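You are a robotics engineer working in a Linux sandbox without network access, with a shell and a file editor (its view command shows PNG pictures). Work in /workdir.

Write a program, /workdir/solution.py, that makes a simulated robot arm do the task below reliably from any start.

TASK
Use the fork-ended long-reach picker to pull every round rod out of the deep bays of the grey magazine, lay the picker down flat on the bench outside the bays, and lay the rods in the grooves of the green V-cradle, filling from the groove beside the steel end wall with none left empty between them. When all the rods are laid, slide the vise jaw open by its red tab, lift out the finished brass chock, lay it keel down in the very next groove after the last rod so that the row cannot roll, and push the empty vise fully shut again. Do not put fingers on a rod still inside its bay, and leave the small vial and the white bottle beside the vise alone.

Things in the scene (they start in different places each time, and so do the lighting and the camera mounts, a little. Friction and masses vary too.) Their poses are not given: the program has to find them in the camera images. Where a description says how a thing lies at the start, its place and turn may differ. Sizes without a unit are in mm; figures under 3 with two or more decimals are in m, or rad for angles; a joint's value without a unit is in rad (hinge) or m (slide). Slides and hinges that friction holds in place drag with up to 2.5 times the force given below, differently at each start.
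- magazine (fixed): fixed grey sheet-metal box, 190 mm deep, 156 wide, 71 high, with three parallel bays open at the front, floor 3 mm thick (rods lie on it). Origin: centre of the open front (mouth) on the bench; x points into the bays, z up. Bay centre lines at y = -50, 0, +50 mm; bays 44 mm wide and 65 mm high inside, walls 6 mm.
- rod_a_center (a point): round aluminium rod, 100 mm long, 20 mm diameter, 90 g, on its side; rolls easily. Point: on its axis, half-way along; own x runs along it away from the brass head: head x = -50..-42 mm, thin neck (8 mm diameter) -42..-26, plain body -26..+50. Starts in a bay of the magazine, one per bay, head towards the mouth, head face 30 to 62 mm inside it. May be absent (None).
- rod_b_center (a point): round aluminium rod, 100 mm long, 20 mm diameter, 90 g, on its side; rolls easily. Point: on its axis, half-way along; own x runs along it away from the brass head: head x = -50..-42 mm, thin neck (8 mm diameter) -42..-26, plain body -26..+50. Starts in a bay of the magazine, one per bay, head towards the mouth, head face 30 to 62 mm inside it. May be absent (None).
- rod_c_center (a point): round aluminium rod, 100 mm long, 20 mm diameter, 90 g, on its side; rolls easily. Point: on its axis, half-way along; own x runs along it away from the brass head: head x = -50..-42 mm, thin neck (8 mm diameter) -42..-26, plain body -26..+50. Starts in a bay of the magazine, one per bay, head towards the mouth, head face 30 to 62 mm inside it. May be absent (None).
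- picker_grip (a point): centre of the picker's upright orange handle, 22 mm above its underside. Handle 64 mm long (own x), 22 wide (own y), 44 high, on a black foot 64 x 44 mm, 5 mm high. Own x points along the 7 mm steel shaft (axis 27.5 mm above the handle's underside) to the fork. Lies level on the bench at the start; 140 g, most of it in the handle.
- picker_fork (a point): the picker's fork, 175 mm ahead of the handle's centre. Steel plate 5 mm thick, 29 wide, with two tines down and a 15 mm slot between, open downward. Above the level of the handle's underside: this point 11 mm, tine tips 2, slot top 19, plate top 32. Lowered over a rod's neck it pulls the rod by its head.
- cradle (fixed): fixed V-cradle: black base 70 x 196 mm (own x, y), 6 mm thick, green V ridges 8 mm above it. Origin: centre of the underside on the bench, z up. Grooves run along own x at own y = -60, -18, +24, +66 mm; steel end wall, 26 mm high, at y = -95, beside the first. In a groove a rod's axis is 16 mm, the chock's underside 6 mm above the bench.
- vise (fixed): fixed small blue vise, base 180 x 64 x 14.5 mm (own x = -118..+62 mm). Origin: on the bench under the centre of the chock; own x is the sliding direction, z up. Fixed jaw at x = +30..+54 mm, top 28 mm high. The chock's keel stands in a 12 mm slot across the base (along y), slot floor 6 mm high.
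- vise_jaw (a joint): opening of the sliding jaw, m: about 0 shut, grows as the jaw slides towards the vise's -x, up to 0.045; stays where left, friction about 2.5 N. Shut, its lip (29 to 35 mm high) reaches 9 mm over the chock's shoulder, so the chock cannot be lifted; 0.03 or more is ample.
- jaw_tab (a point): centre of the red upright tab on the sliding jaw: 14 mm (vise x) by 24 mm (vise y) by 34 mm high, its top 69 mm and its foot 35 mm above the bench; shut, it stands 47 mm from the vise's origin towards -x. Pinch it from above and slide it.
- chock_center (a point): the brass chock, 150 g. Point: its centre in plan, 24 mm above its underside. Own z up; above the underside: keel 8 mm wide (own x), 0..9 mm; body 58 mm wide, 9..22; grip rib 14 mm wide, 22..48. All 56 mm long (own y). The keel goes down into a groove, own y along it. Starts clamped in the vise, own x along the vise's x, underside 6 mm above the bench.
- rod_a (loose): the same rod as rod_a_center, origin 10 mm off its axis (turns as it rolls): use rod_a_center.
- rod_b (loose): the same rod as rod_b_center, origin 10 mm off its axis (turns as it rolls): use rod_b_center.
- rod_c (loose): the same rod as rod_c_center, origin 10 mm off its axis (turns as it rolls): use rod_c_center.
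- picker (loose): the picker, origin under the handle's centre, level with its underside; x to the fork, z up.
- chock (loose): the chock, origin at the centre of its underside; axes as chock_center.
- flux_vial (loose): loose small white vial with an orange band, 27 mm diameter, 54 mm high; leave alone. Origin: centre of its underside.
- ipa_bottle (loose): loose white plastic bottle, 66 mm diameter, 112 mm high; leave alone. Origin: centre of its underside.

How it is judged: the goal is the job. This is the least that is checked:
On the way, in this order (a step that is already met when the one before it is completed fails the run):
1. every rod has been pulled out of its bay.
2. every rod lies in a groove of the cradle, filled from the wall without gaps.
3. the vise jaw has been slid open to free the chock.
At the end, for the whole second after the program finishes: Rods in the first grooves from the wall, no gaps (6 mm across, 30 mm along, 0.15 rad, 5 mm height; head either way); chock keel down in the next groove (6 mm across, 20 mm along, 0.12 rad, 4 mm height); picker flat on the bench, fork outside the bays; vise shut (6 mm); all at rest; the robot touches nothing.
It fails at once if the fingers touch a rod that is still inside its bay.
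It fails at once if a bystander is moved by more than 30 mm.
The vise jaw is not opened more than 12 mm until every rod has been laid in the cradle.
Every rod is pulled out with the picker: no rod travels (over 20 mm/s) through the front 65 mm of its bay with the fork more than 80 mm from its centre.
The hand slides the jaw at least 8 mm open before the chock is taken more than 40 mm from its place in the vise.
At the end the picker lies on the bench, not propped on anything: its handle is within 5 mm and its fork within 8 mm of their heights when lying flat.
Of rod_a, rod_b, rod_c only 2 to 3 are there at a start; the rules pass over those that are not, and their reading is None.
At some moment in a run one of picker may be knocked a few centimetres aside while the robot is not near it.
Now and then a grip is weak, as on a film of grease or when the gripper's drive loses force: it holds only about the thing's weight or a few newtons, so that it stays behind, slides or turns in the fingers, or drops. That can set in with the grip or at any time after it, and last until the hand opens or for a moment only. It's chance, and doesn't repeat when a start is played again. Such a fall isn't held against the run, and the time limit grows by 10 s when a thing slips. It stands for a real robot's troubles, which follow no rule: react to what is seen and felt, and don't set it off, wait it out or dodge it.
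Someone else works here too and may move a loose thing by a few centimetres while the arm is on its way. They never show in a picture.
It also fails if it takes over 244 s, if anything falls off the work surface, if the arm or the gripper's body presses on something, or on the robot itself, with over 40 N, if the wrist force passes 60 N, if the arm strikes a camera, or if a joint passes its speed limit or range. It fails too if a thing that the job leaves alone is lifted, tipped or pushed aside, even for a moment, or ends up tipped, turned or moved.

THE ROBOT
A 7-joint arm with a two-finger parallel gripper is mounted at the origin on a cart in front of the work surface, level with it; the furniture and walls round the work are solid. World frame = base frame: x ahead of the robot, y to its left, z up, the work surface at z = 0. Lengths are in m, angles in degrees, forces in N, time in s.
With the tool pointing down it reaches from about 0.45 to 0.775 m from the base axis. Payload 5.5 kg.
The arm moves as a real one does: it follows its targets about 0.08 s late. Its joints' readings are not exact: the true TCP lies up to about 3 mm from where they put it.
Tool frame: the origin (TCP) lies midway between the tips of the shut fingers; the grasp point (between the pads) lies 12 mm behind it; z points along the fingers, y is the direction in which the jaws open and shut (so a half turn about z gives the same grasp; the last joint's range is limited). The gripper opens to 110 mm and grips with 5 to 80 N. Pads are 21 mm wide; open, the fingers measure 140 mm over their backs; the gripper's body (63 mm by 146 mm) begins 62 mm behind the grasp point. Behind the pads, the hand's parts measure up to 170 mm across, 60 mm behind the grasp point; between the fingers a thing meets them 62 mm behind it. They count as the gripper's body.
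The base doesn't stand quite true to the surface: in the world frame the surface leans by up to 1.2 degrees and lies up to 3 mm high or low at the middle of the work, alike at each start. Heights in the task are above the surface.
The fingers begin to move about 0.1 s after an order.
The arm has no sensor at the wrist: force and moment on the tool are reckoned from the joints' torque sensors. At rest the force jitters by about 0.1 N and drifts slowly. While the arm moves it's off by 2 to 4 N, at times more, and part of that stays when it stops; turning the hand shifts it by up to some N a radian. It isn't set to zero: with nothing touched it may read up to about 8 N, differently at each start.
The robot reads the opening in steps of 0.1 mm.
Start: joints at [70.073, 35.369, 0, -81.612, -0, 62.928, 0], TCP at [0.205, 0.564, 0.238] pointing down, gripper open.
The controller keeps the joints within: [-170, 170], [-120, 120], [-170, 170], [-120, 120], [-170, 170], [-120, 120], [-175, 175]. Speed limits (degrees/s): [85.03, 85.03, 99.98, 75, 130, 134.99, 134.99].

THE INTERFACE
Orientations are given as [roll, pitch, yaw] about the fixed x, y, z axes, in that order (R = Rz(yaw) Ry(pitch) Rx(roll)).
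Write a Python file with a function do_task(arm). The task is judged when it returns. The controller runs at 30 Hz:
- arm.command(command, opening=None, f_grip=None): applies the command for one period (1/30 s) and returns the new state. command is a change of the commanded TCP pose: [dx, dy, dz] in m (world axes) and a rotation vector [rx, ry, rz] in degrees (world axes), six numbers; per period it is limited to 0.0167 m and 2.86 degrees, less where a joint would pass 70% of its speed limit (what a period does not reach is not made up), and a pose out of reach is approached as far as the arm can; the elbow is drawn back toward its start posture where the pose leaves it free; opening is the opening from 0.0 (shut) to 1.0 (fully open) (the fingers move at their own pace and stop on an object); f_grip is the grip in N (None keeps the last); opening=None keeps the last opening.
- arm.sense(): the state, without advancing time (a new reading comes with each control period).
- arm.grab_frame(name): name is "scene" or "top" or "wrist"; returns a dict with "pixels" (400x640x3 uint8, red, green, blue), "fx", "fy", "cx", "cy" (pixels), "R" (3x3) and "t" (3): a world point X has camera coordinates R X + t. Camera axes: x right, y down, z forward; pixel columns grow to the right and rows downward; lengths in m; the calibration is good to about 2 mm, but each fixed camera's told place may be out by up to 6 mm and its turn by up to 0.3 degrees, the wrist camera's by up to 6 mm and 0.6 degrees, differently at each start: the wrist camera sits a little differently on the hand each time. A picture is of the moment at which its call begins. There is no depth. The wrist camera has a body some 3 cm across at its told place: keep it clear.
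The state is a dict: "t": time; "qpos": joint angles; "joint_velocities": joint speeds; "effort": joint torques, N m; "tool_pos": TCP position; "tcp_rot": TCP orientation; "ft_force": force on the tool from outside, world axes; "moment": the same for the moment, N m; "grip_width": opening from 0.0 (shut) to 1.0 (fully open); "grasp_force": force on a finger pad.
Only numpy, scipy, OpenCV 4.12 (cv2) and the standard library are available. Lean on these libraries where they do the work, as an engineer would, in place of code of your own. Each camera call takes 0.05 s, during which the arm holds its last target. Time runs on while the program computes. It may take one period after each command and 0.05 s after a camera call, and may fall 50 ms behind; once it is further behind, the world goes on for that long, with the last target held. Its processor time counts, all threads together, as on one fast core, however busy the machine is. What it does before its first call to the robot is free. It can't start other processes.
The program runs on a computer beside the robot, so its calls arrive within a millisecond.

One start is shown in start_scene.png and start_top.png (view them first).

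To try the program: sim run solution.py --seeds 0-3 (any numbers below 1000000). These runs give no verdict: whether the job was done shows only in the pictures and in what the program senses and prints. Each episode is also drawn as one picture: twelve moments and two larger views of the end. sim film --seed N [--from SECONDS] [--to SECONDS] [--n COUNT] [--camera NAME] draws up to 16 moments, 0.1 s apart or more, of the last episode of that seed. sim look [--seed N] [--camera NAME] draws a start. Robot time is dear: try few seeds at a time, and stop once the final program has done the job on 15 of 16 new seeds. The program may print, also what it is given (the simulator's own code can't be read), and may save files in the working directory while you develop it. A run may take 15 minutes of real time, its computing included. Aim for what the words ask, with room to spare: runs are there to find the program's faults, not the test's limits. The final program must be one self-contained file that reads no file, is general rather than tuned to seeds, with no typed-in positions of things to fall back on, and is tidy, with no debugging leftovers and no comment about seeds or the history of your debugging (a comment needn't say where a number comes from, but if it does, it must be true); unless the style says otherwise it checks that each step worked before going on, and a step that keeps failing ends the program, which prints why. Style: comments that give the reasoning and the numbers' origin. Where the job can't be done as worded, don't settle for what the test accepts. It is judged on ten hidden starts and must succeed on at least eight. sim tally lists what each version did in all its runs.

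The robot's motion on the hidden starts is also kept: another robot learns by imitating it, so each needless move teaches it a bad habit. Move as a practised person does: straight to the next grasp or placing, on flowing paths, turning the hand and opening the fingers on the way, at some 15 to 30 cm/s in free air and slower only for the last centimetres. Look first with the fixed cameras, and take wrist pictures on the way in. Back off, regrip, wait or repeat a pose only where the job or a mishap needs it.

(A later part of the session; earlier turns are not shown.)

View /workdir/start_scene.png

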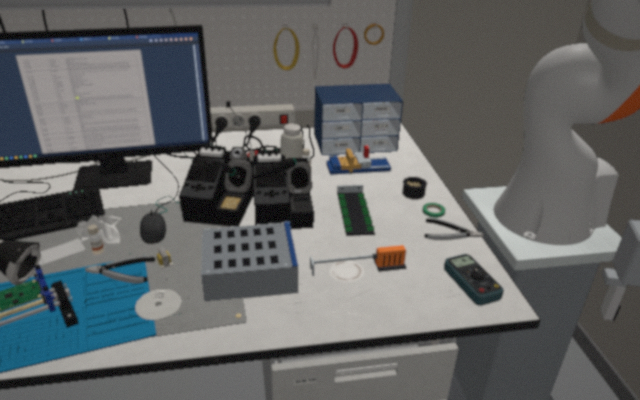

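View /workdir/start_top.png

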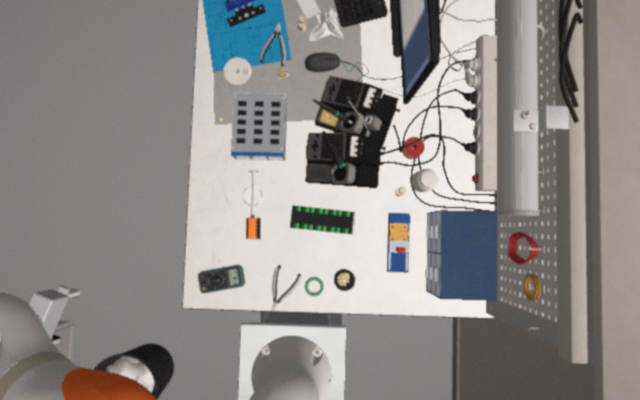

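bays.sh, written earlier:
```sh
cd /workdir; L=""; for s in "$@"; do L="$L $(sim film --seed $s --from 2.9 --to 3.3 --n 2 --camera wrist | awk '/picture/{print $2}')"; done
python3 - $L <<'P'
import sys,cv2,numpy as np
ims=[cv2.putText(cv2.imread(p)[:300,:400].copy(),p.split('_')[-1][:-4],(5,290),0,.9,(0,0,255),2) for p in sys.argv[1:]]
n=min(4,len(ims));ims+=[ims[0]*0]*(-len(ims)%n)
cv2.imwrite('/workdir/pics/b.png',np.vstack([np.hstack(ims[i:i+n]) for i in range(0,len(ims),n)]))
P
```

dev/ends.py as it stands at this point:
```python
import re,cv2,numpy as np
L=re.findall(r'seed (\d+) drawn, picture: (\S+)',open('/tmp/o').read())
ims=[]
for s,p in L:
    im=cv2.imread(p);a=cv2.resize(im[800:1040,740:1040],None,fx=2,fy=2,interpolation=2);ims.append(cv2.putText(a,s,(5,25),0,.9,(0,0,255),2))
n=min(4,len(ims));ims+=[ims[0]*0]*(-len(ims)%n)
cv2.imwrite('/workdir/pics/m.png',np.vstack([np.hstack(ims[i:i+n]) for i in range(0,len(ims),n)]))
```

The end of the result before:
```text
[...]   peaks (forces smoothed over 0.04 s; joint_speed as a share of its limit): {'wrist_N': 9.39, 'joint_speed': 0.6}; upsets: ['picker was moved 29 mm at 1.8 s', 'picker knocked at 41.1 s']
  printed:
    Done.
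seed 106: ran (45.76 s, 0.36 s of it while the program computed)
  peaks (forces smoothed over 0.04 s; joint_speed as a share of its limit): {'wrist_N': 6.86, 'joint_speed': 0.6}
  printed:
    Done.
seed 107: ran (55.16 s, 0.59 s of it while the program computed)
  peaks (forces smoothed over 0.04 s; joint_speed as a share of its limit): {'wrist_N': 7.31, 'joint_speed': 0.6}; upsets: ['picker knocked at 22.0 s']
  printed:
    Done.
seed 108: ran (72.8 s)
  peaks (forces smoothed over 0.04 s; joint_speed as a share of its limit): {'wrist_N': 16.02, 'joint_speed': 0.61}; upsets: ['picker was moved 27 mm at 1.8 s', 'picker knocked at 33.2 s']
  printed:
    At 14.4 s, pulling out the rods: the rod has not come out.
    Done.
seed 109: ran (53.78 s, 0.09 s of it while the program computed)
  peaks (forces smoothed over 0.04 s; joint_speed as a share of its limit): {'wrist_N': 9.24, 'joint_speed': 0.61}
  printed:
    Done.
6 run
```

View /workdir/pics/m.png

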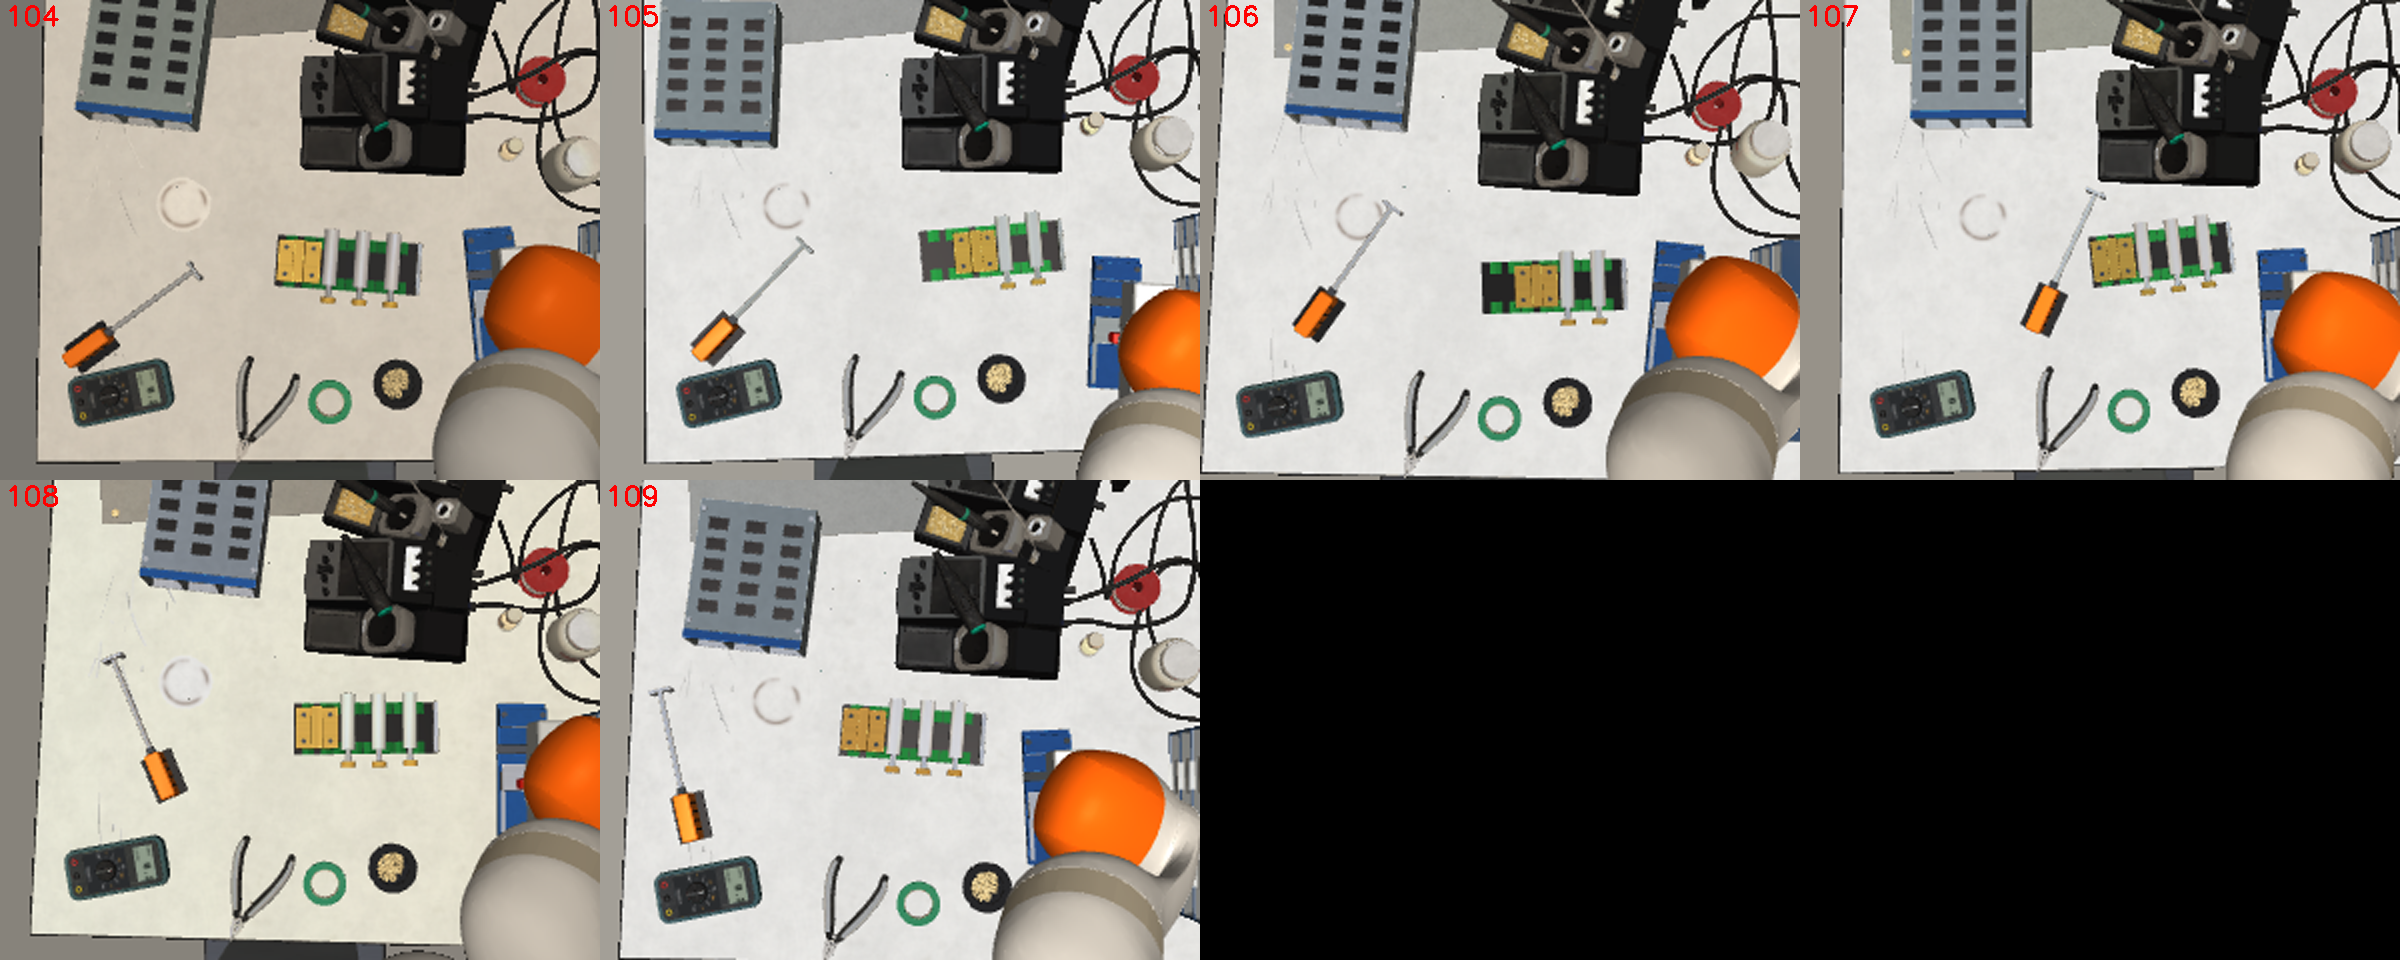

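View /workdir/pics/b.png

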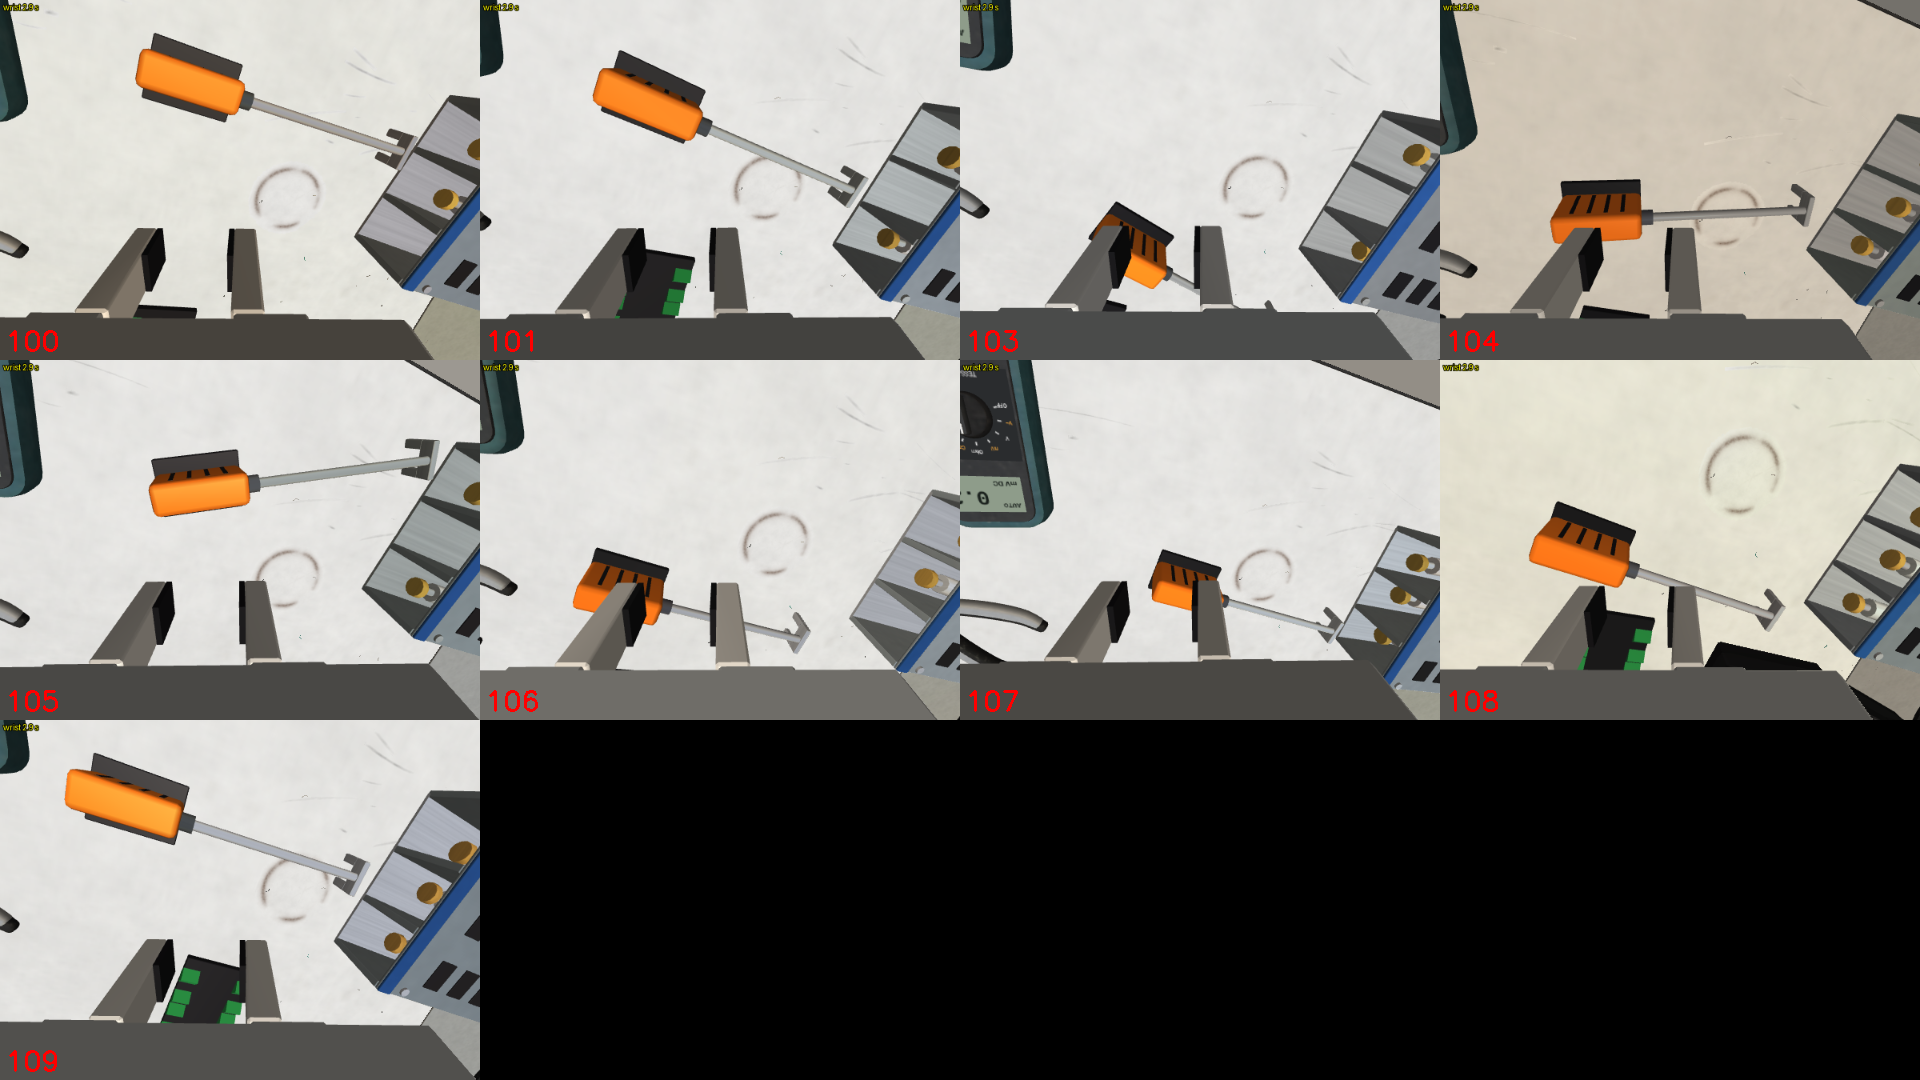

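```bash
cd /workdir; sim film --seed 108 --from 11.4 --to 14.7 --n 12 --camera wrist; sim film --seed 108 --from 12.6 --to 19.6 --n 8 --camera wrist;  sim film --seed 108 --from 12.6 --to 14.4 --n 4 --camera scene
```

```text
picture: /workdir/pics/part_18_108.png
picture: /workdir/pics/part_19_108.png
picture: /workdir/pics/part_20_108.png
```

View /workdir/pics/part_18_108.png

View /workdir/pics/part_19_108.png

View /workdir/pics/part_20_108.png

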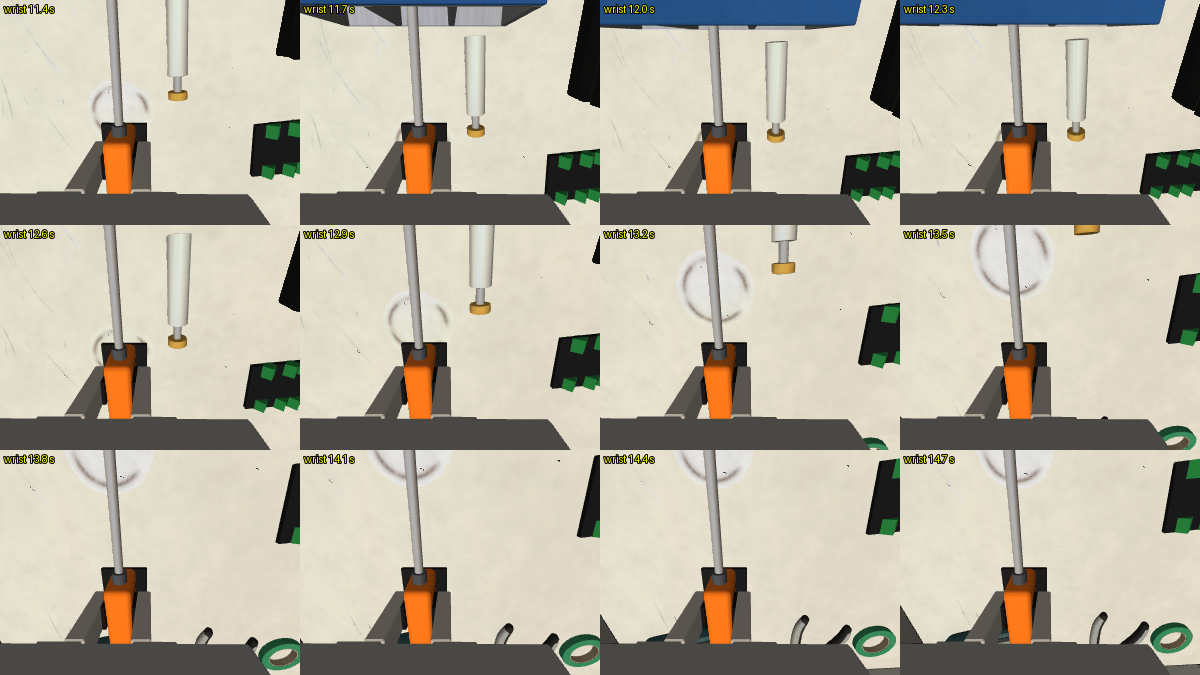

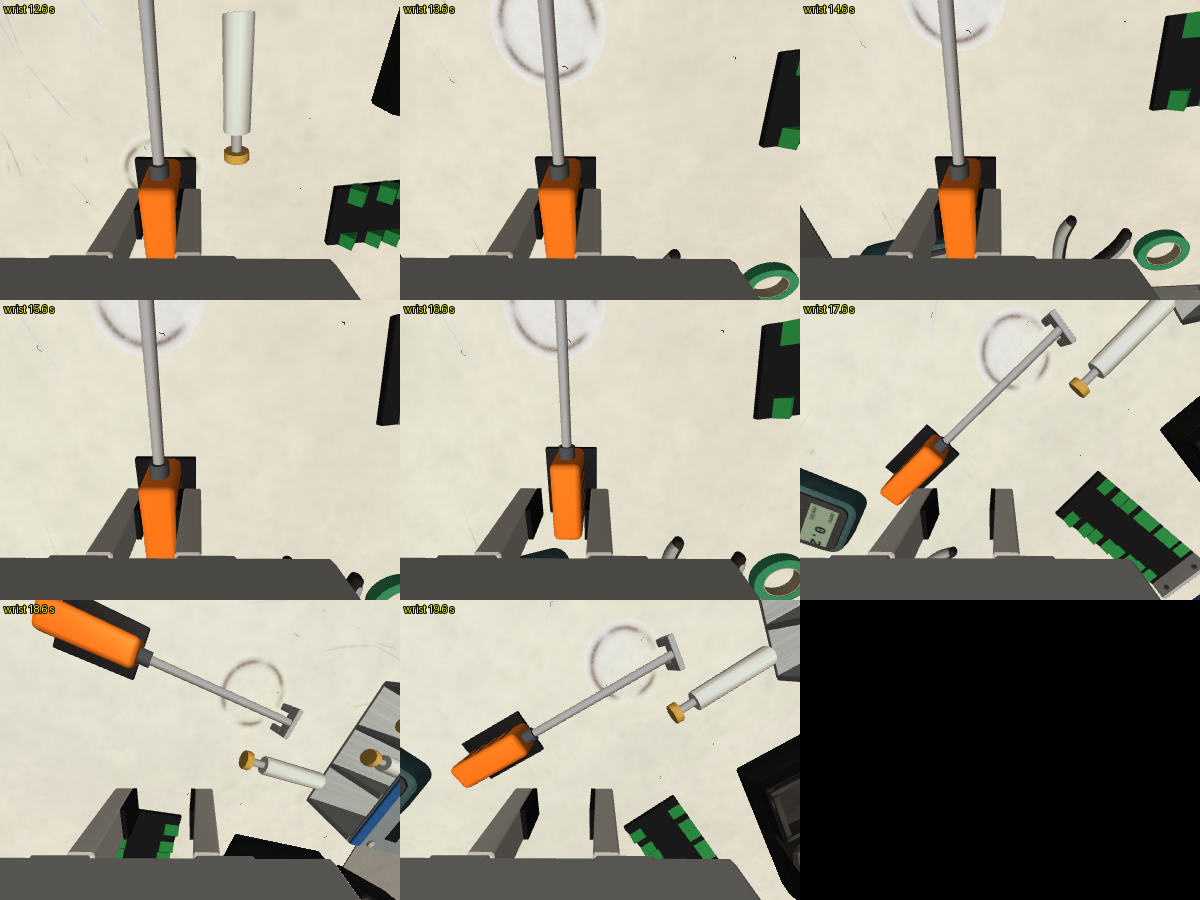

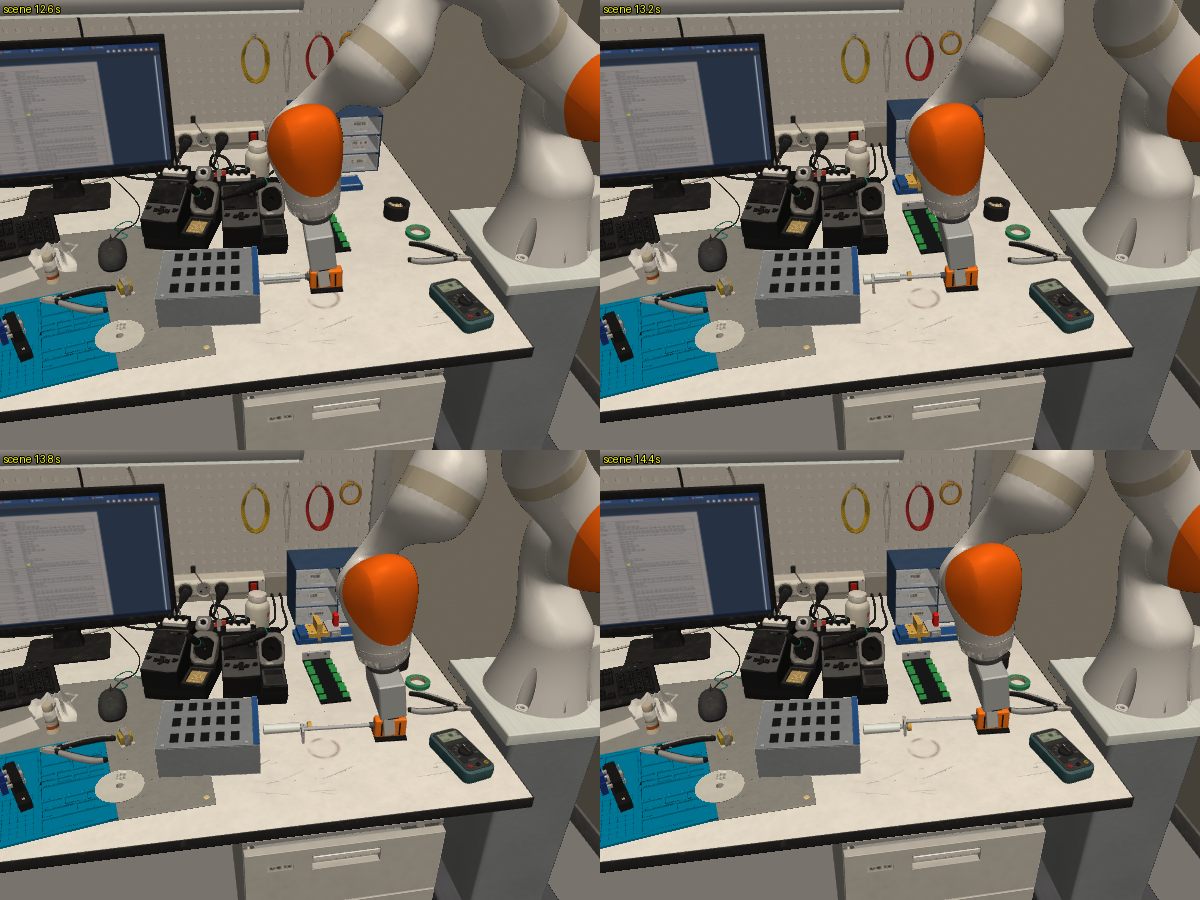

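```bash
cd /workdir; sim run solution.py --seeds 110-115 > /tmp/o; cp /tmp/o /tmp/f3; cut -c1-250 /tmp/o | grep -v drawn; python3 dev/ends.py; sh dev/bays.sh 110 111 112 113 114 115
```

View /workdir/pics/m.png

View /workdir/pics/b.png

```text
seed 110: ran (43.95 s, 0.43 s of it while the program computed)
  peaks (forces smoothed over 0.04 s; joint_speed as a share of its limit): {'wrist_N': 7.55, 'joint_speed': 0.6}; upsets: ['picker knocked at 35.5 s']
  printed:
    Done.
seed 111: ran (44.49 s, 0.21 s of it while the program computed)
  peaks (forces smoothed over 0.04 s; joint_speed as a share of its limit): {'wrist_N': 5.9, 'joint_speed': 0.59}; upsets: ['picker knocked at 21.2 s']
  printed:
    Done.
seed 112: ran (57.13 s, 0.26 s of it while the program computed)
  peaks (forces smoothed over 0.04 s; joint_speed as a share of its limit): {'wrist_N': 14.97, 'joint_speed': 0.6}; upsets: ['picker knocked at 28.7 s']
  printed:
    Done.
seed 113: ran (53.93 s, 0.18 s of it while the program computed)
  peaks (forces smoothed over 0.04 s; joint_speed as a share of its limit): {'wrist_N': 10.69, 'joint_speed': 0.61}
  printed:
    Done.
seed 114: ran (55.17 s, 0.05 s of it while the program computed)
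  peaks (forces smoothed over 0.04 s; joint_speed as a share of its limit): {'wrist_N': 8.1, 'joint_speed': 0.6}; upsets: ['picker knocked at 44.8 s']
  printed:
    Done.
seed 115: ran (74.46 s, 0.09 s of it while the program computed)
  peaks (forces smoothed over 0.04 s; joint_speed as a share of its limit): {'wrist_N': 14.74, 'joint_speed': 0.6}; upsets: ['picker knocked at 42.9 s']
  printed:
    At 10.2 s, pulling out the rods: the rod has not come out.
    At 22.4 s, pulling out the rods: the picker has slipped in the fingers.
    Done.
6 run
```

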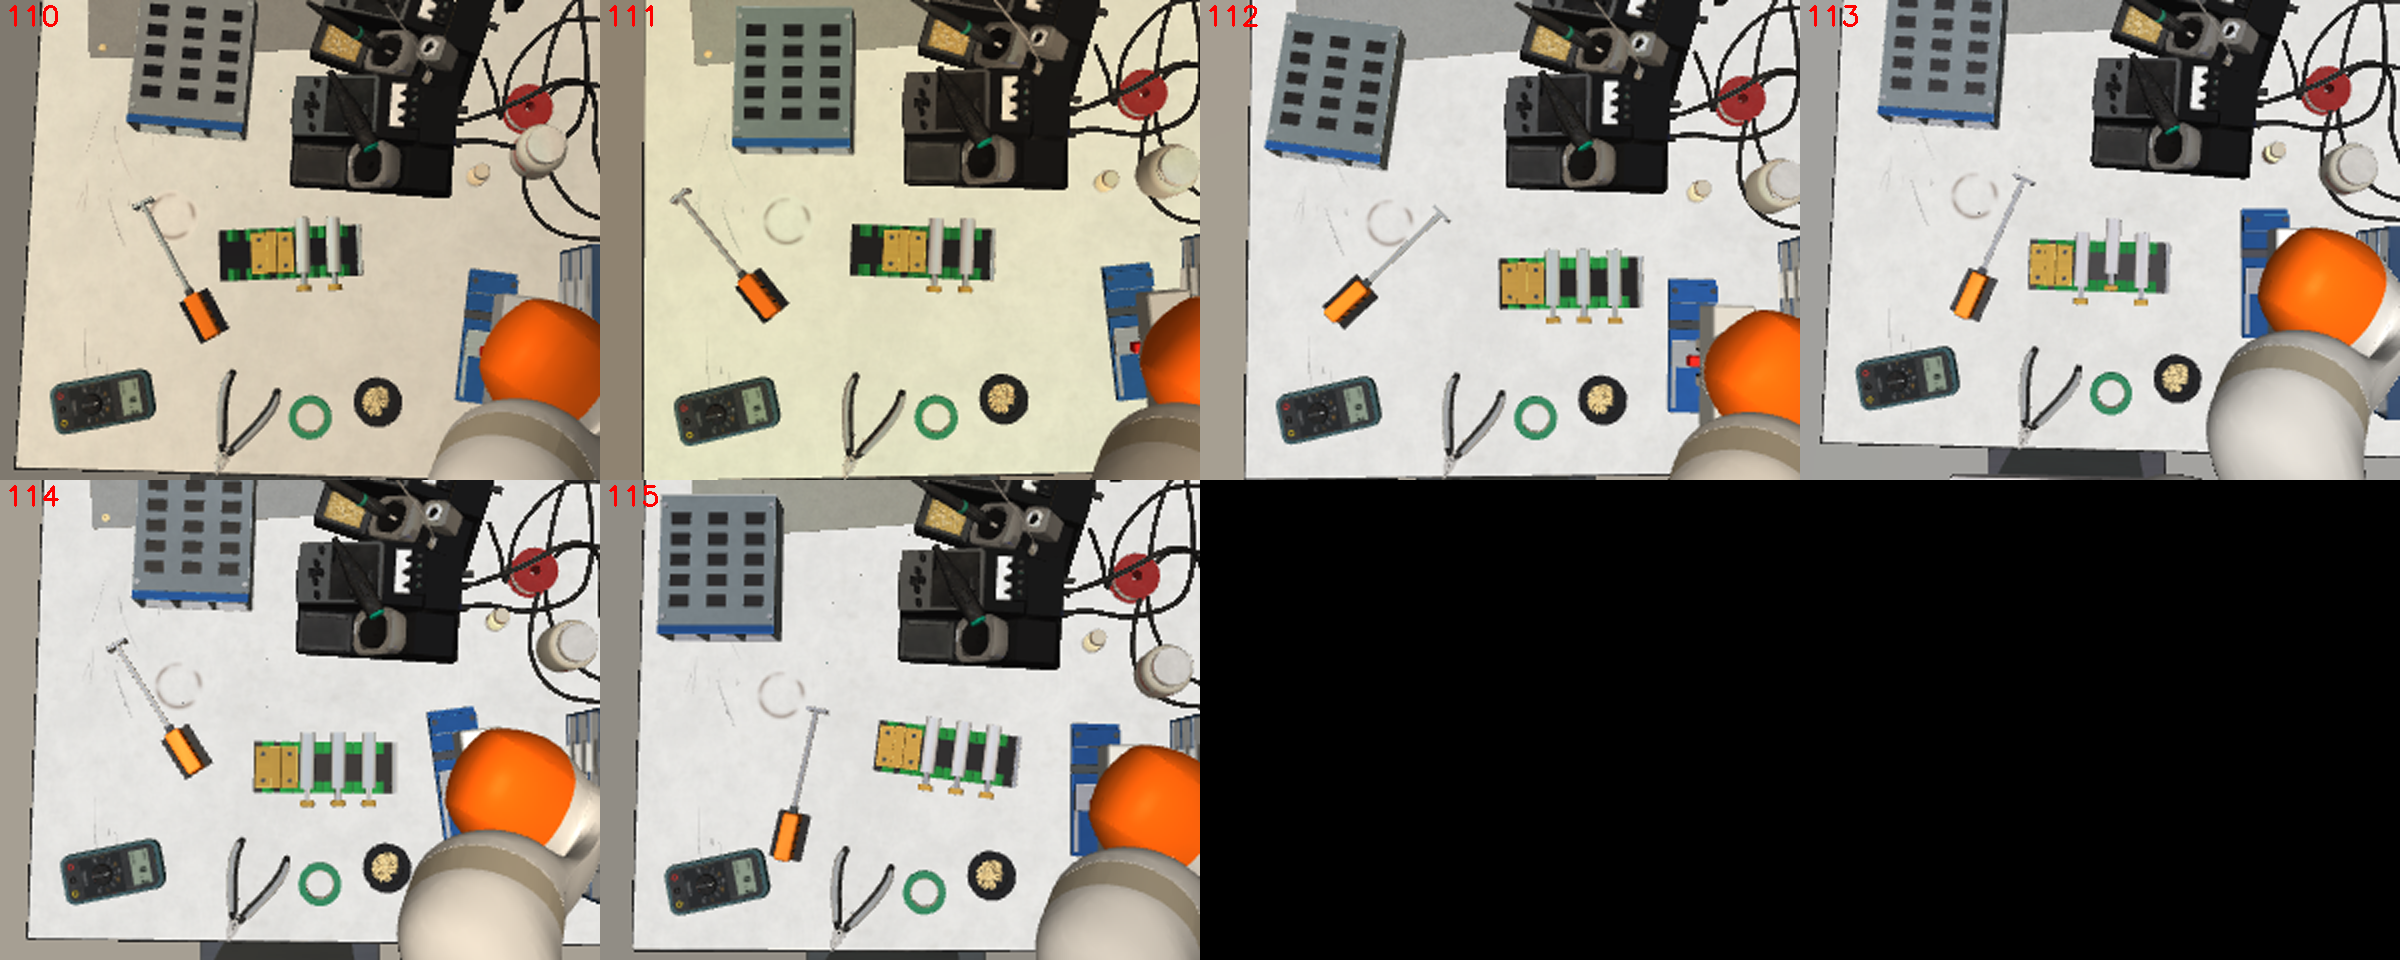

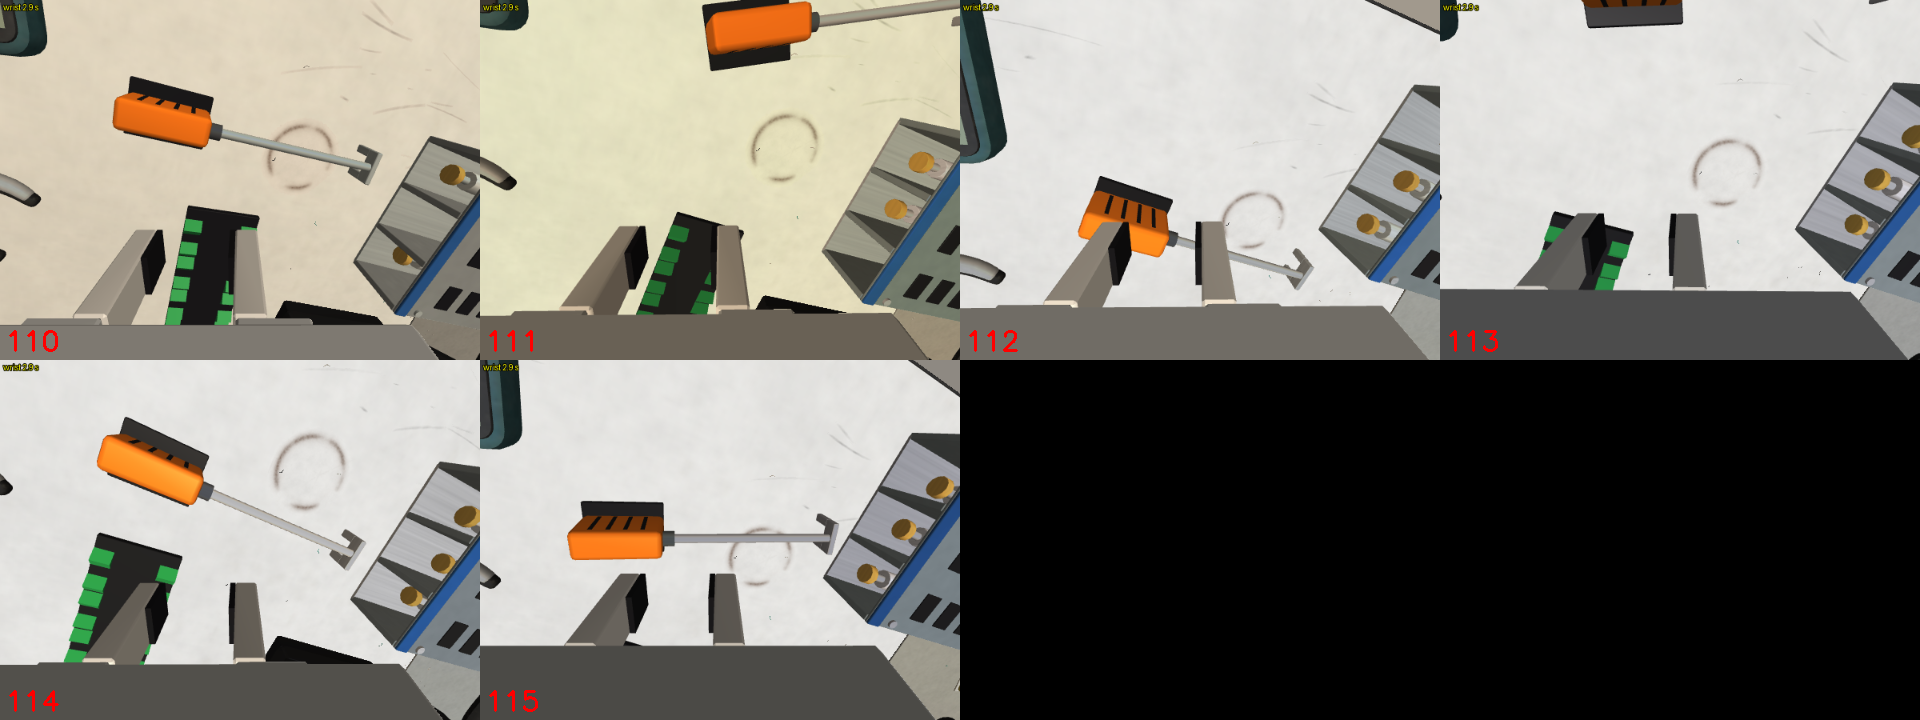

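```bash
cd /workdir; python3 - <<'E'
import re,cv2,numpy as np
L=re.findall(r'seed (\d+) drawn, picture: (\S+)',''.join(open('/tmp/f%d'%i).read() for i in (1,2,3)))
ims=[cv2.putText(cv2.imread(p)[675:1060,60:540].copy(),s,(5,30),0,.9,(0,0,255),2) for s,p in L]
cv2.imwrite('pics/m.png',np.vstack([np.hstack(ims[i:i+4]) for i in range(0,16,4)]))
E
sim film --seed 113 --from 28.5 --to 33.5 --n 12 --camera wrist; sim film --seed 115 --from 7.5 --to 14.5 --n 12 --camera wrist; sim tally | tail -25; cat /tmp/f? | grep -c knocked; cat /tmp/f? | grep -c "was moved"
```

View /workdir/pics/m.png

```text
picture: /workdir/pics/part_27_113.png
picture: /workdir/pics/part_28_115.png
versions 1-5: 21 runs
version 6, dev/trial.py: 1 runs, on seeds 0; peak wrist force 15 N, highest fall 0 mm, largest shift of a thing to be left alone 0 mm
version 7, dev/trial.py: 1 runs, on seeds 0; peak wrist force 0 N, highest fall 0 mm, largest shift of a thing to be left alone 0 mm
version 8, dev/trial.py: 1 runs, on seeds 0; peak wrist force 10 N, highest fall 0 mm, largest shift of a thing to be left alone 0 mm
version 9, dev/trial.py: 4 runs, on seeds 1-4; peak wrist force 16 N, highest fall 2 mm, largest shift of a thing to be left alone 0 mm
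version 10, dev/trial.py: 4 runs, on seeds 1,3-5; peak wrist force 11 N, highest fall 1 mm, largest shift of a thing to be left alone 0 mm
version 11, dev/trial.py: 4 runs, on seeds 6-9; peak wrist force 74 N, highest fall 26 mm, largest shift of a thing to be left alone 0 mm
version 12, dev/trial.py: 4 runs, on seeds 6-9; peak wrist force 25 N, highest fall 30 mm, largest shift of a thing to be left alone 0 mm
version 13, dev/trial.py: 4 runs, on seeds 8-11; peak wrist force 62 N, highest fall 21 mm, largest shift of a thing to be left alone 0 mm
version 14, dev/trial.py: 4 runs, on seeds 12-15; peak wrist force 12 N, highest fall 24 mm, largest shift of a thing to be left alone 0 mm
version 15, dev/trial.py: 2 runs, on seeds 13-14; peak wrist force 17 N, highest fall 0 mm, largest shift of a thing to be left alone 0 mm
version 16, dev/trial.py: 2 runs, on seeds 13-14; peak wrist force 30 N, highest fall 10 mm, largest shift of a thing to be left alone 0 mm
version 17, solution.py as it stands: 16 runs, on seeds 100-115; peak wrist force 16 N, highest fall 1 mm, largest shift of a thing to be left alone 0 mm
13
4
```

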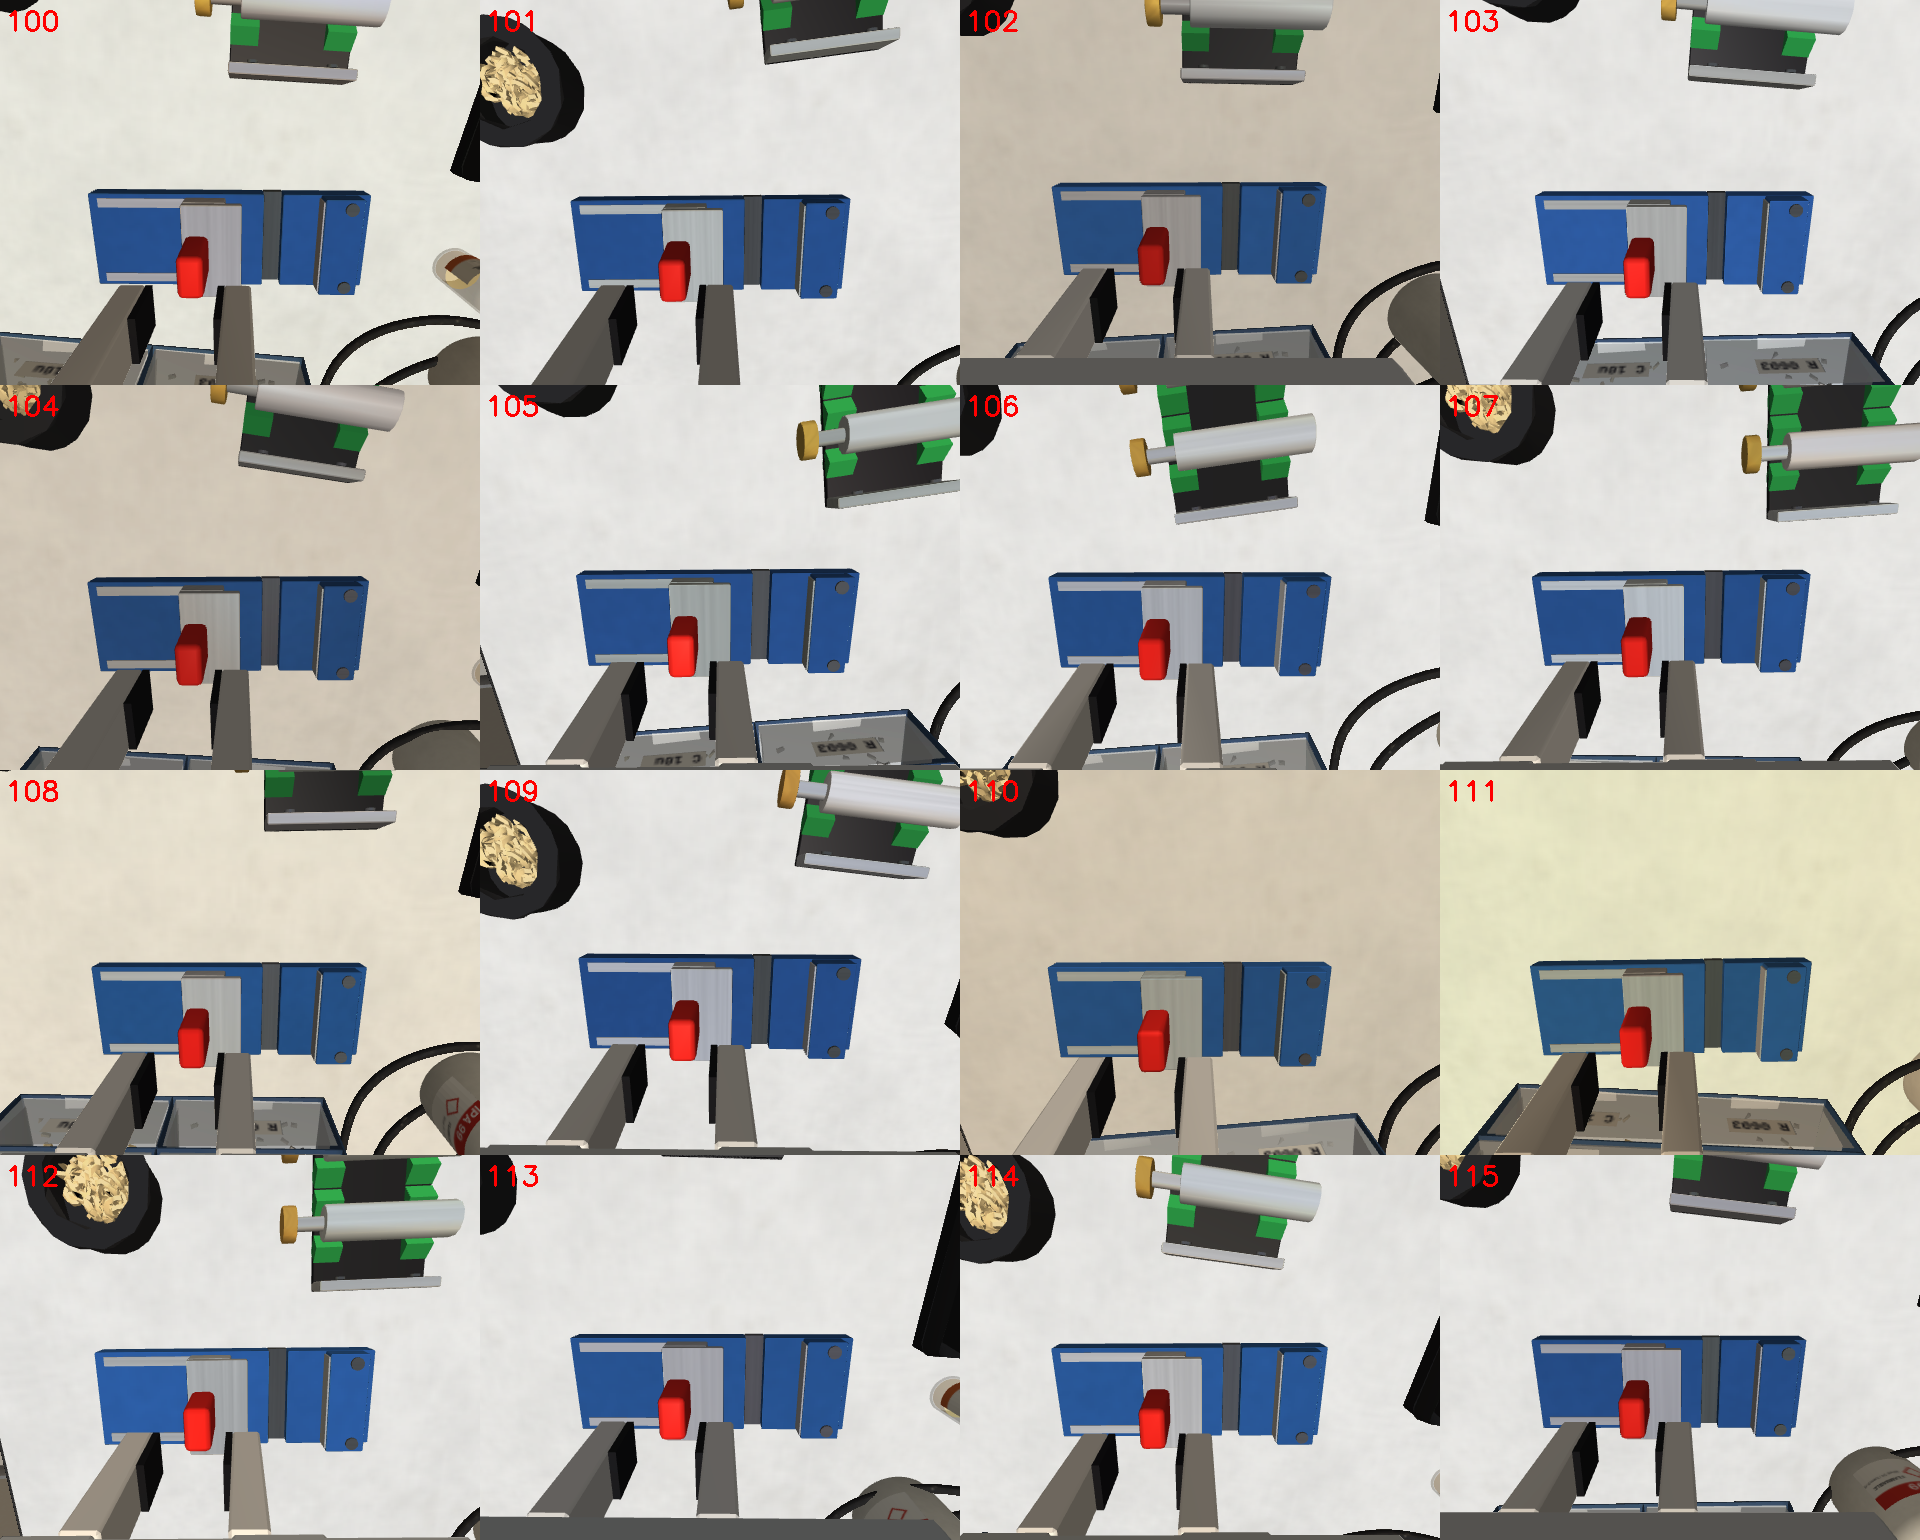

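View /workdir/pics/part_27_113.png

View /workdir/pics/part_28_115.png

```bash
cd /workdir; grep -n -i "seed\|debug\|open(\|pickle\|xyy" solution.py; cat /tmp/f? | grep -o "ran ([0-9.]*" | sort | xargs; python3 - <<'E'
import ast,re
s=open('solution.py').read();t=ast.parse(s)
names=[n.name for n in ast.walk(t) if isinstance(n,(ast.FunctionDef,ast.ClassDef))]+[x.id for n in t.body if isinstance(n,ast.Assign) for x in ast.walk(n.targets[0]) if isinstance(x,ast.Name)]
print([n for n in names if len(re.findall(r'\b'+n+r'\b',s))<2], len(s.splitlines()))
E
```

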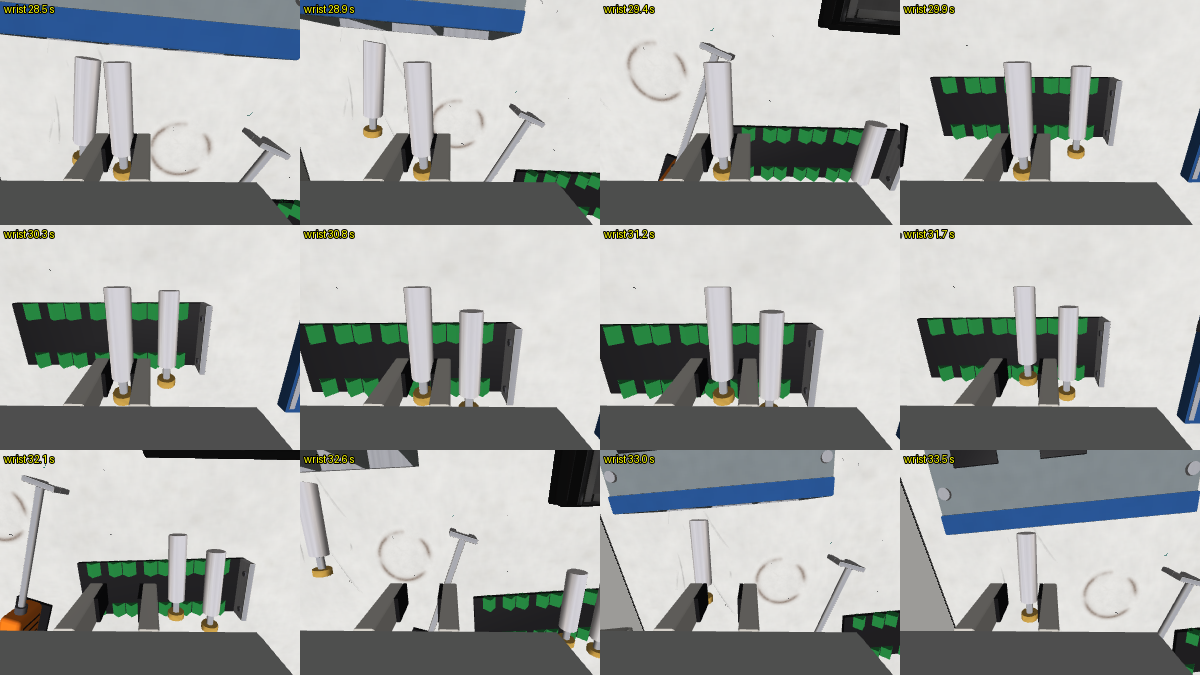

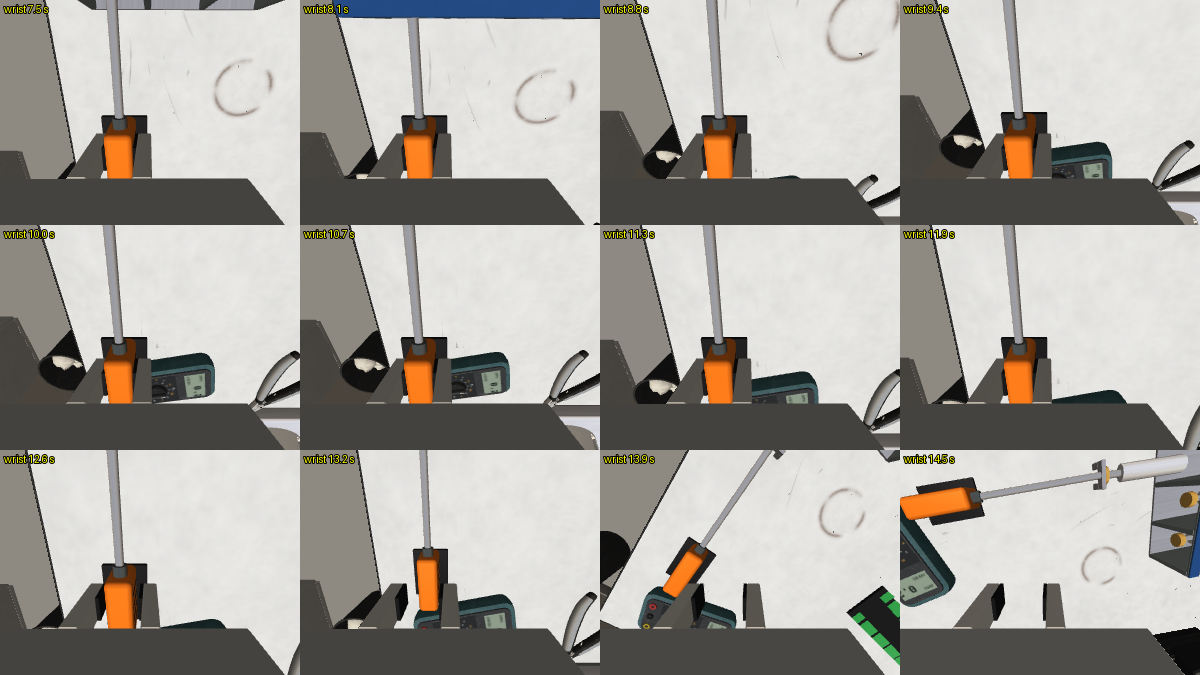

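```text
ran (43.95 ran (44.13 ran (44.49 ran (44.93 ran (45.76 ran (45.93 ran (46.48 ran (53.78 ran (53.93 ran (55.16 ran (55.17 ran (56.72 ran (56.85 ran (57.13 ran (72.8 ran (74.46
['do_task'] 1573
```

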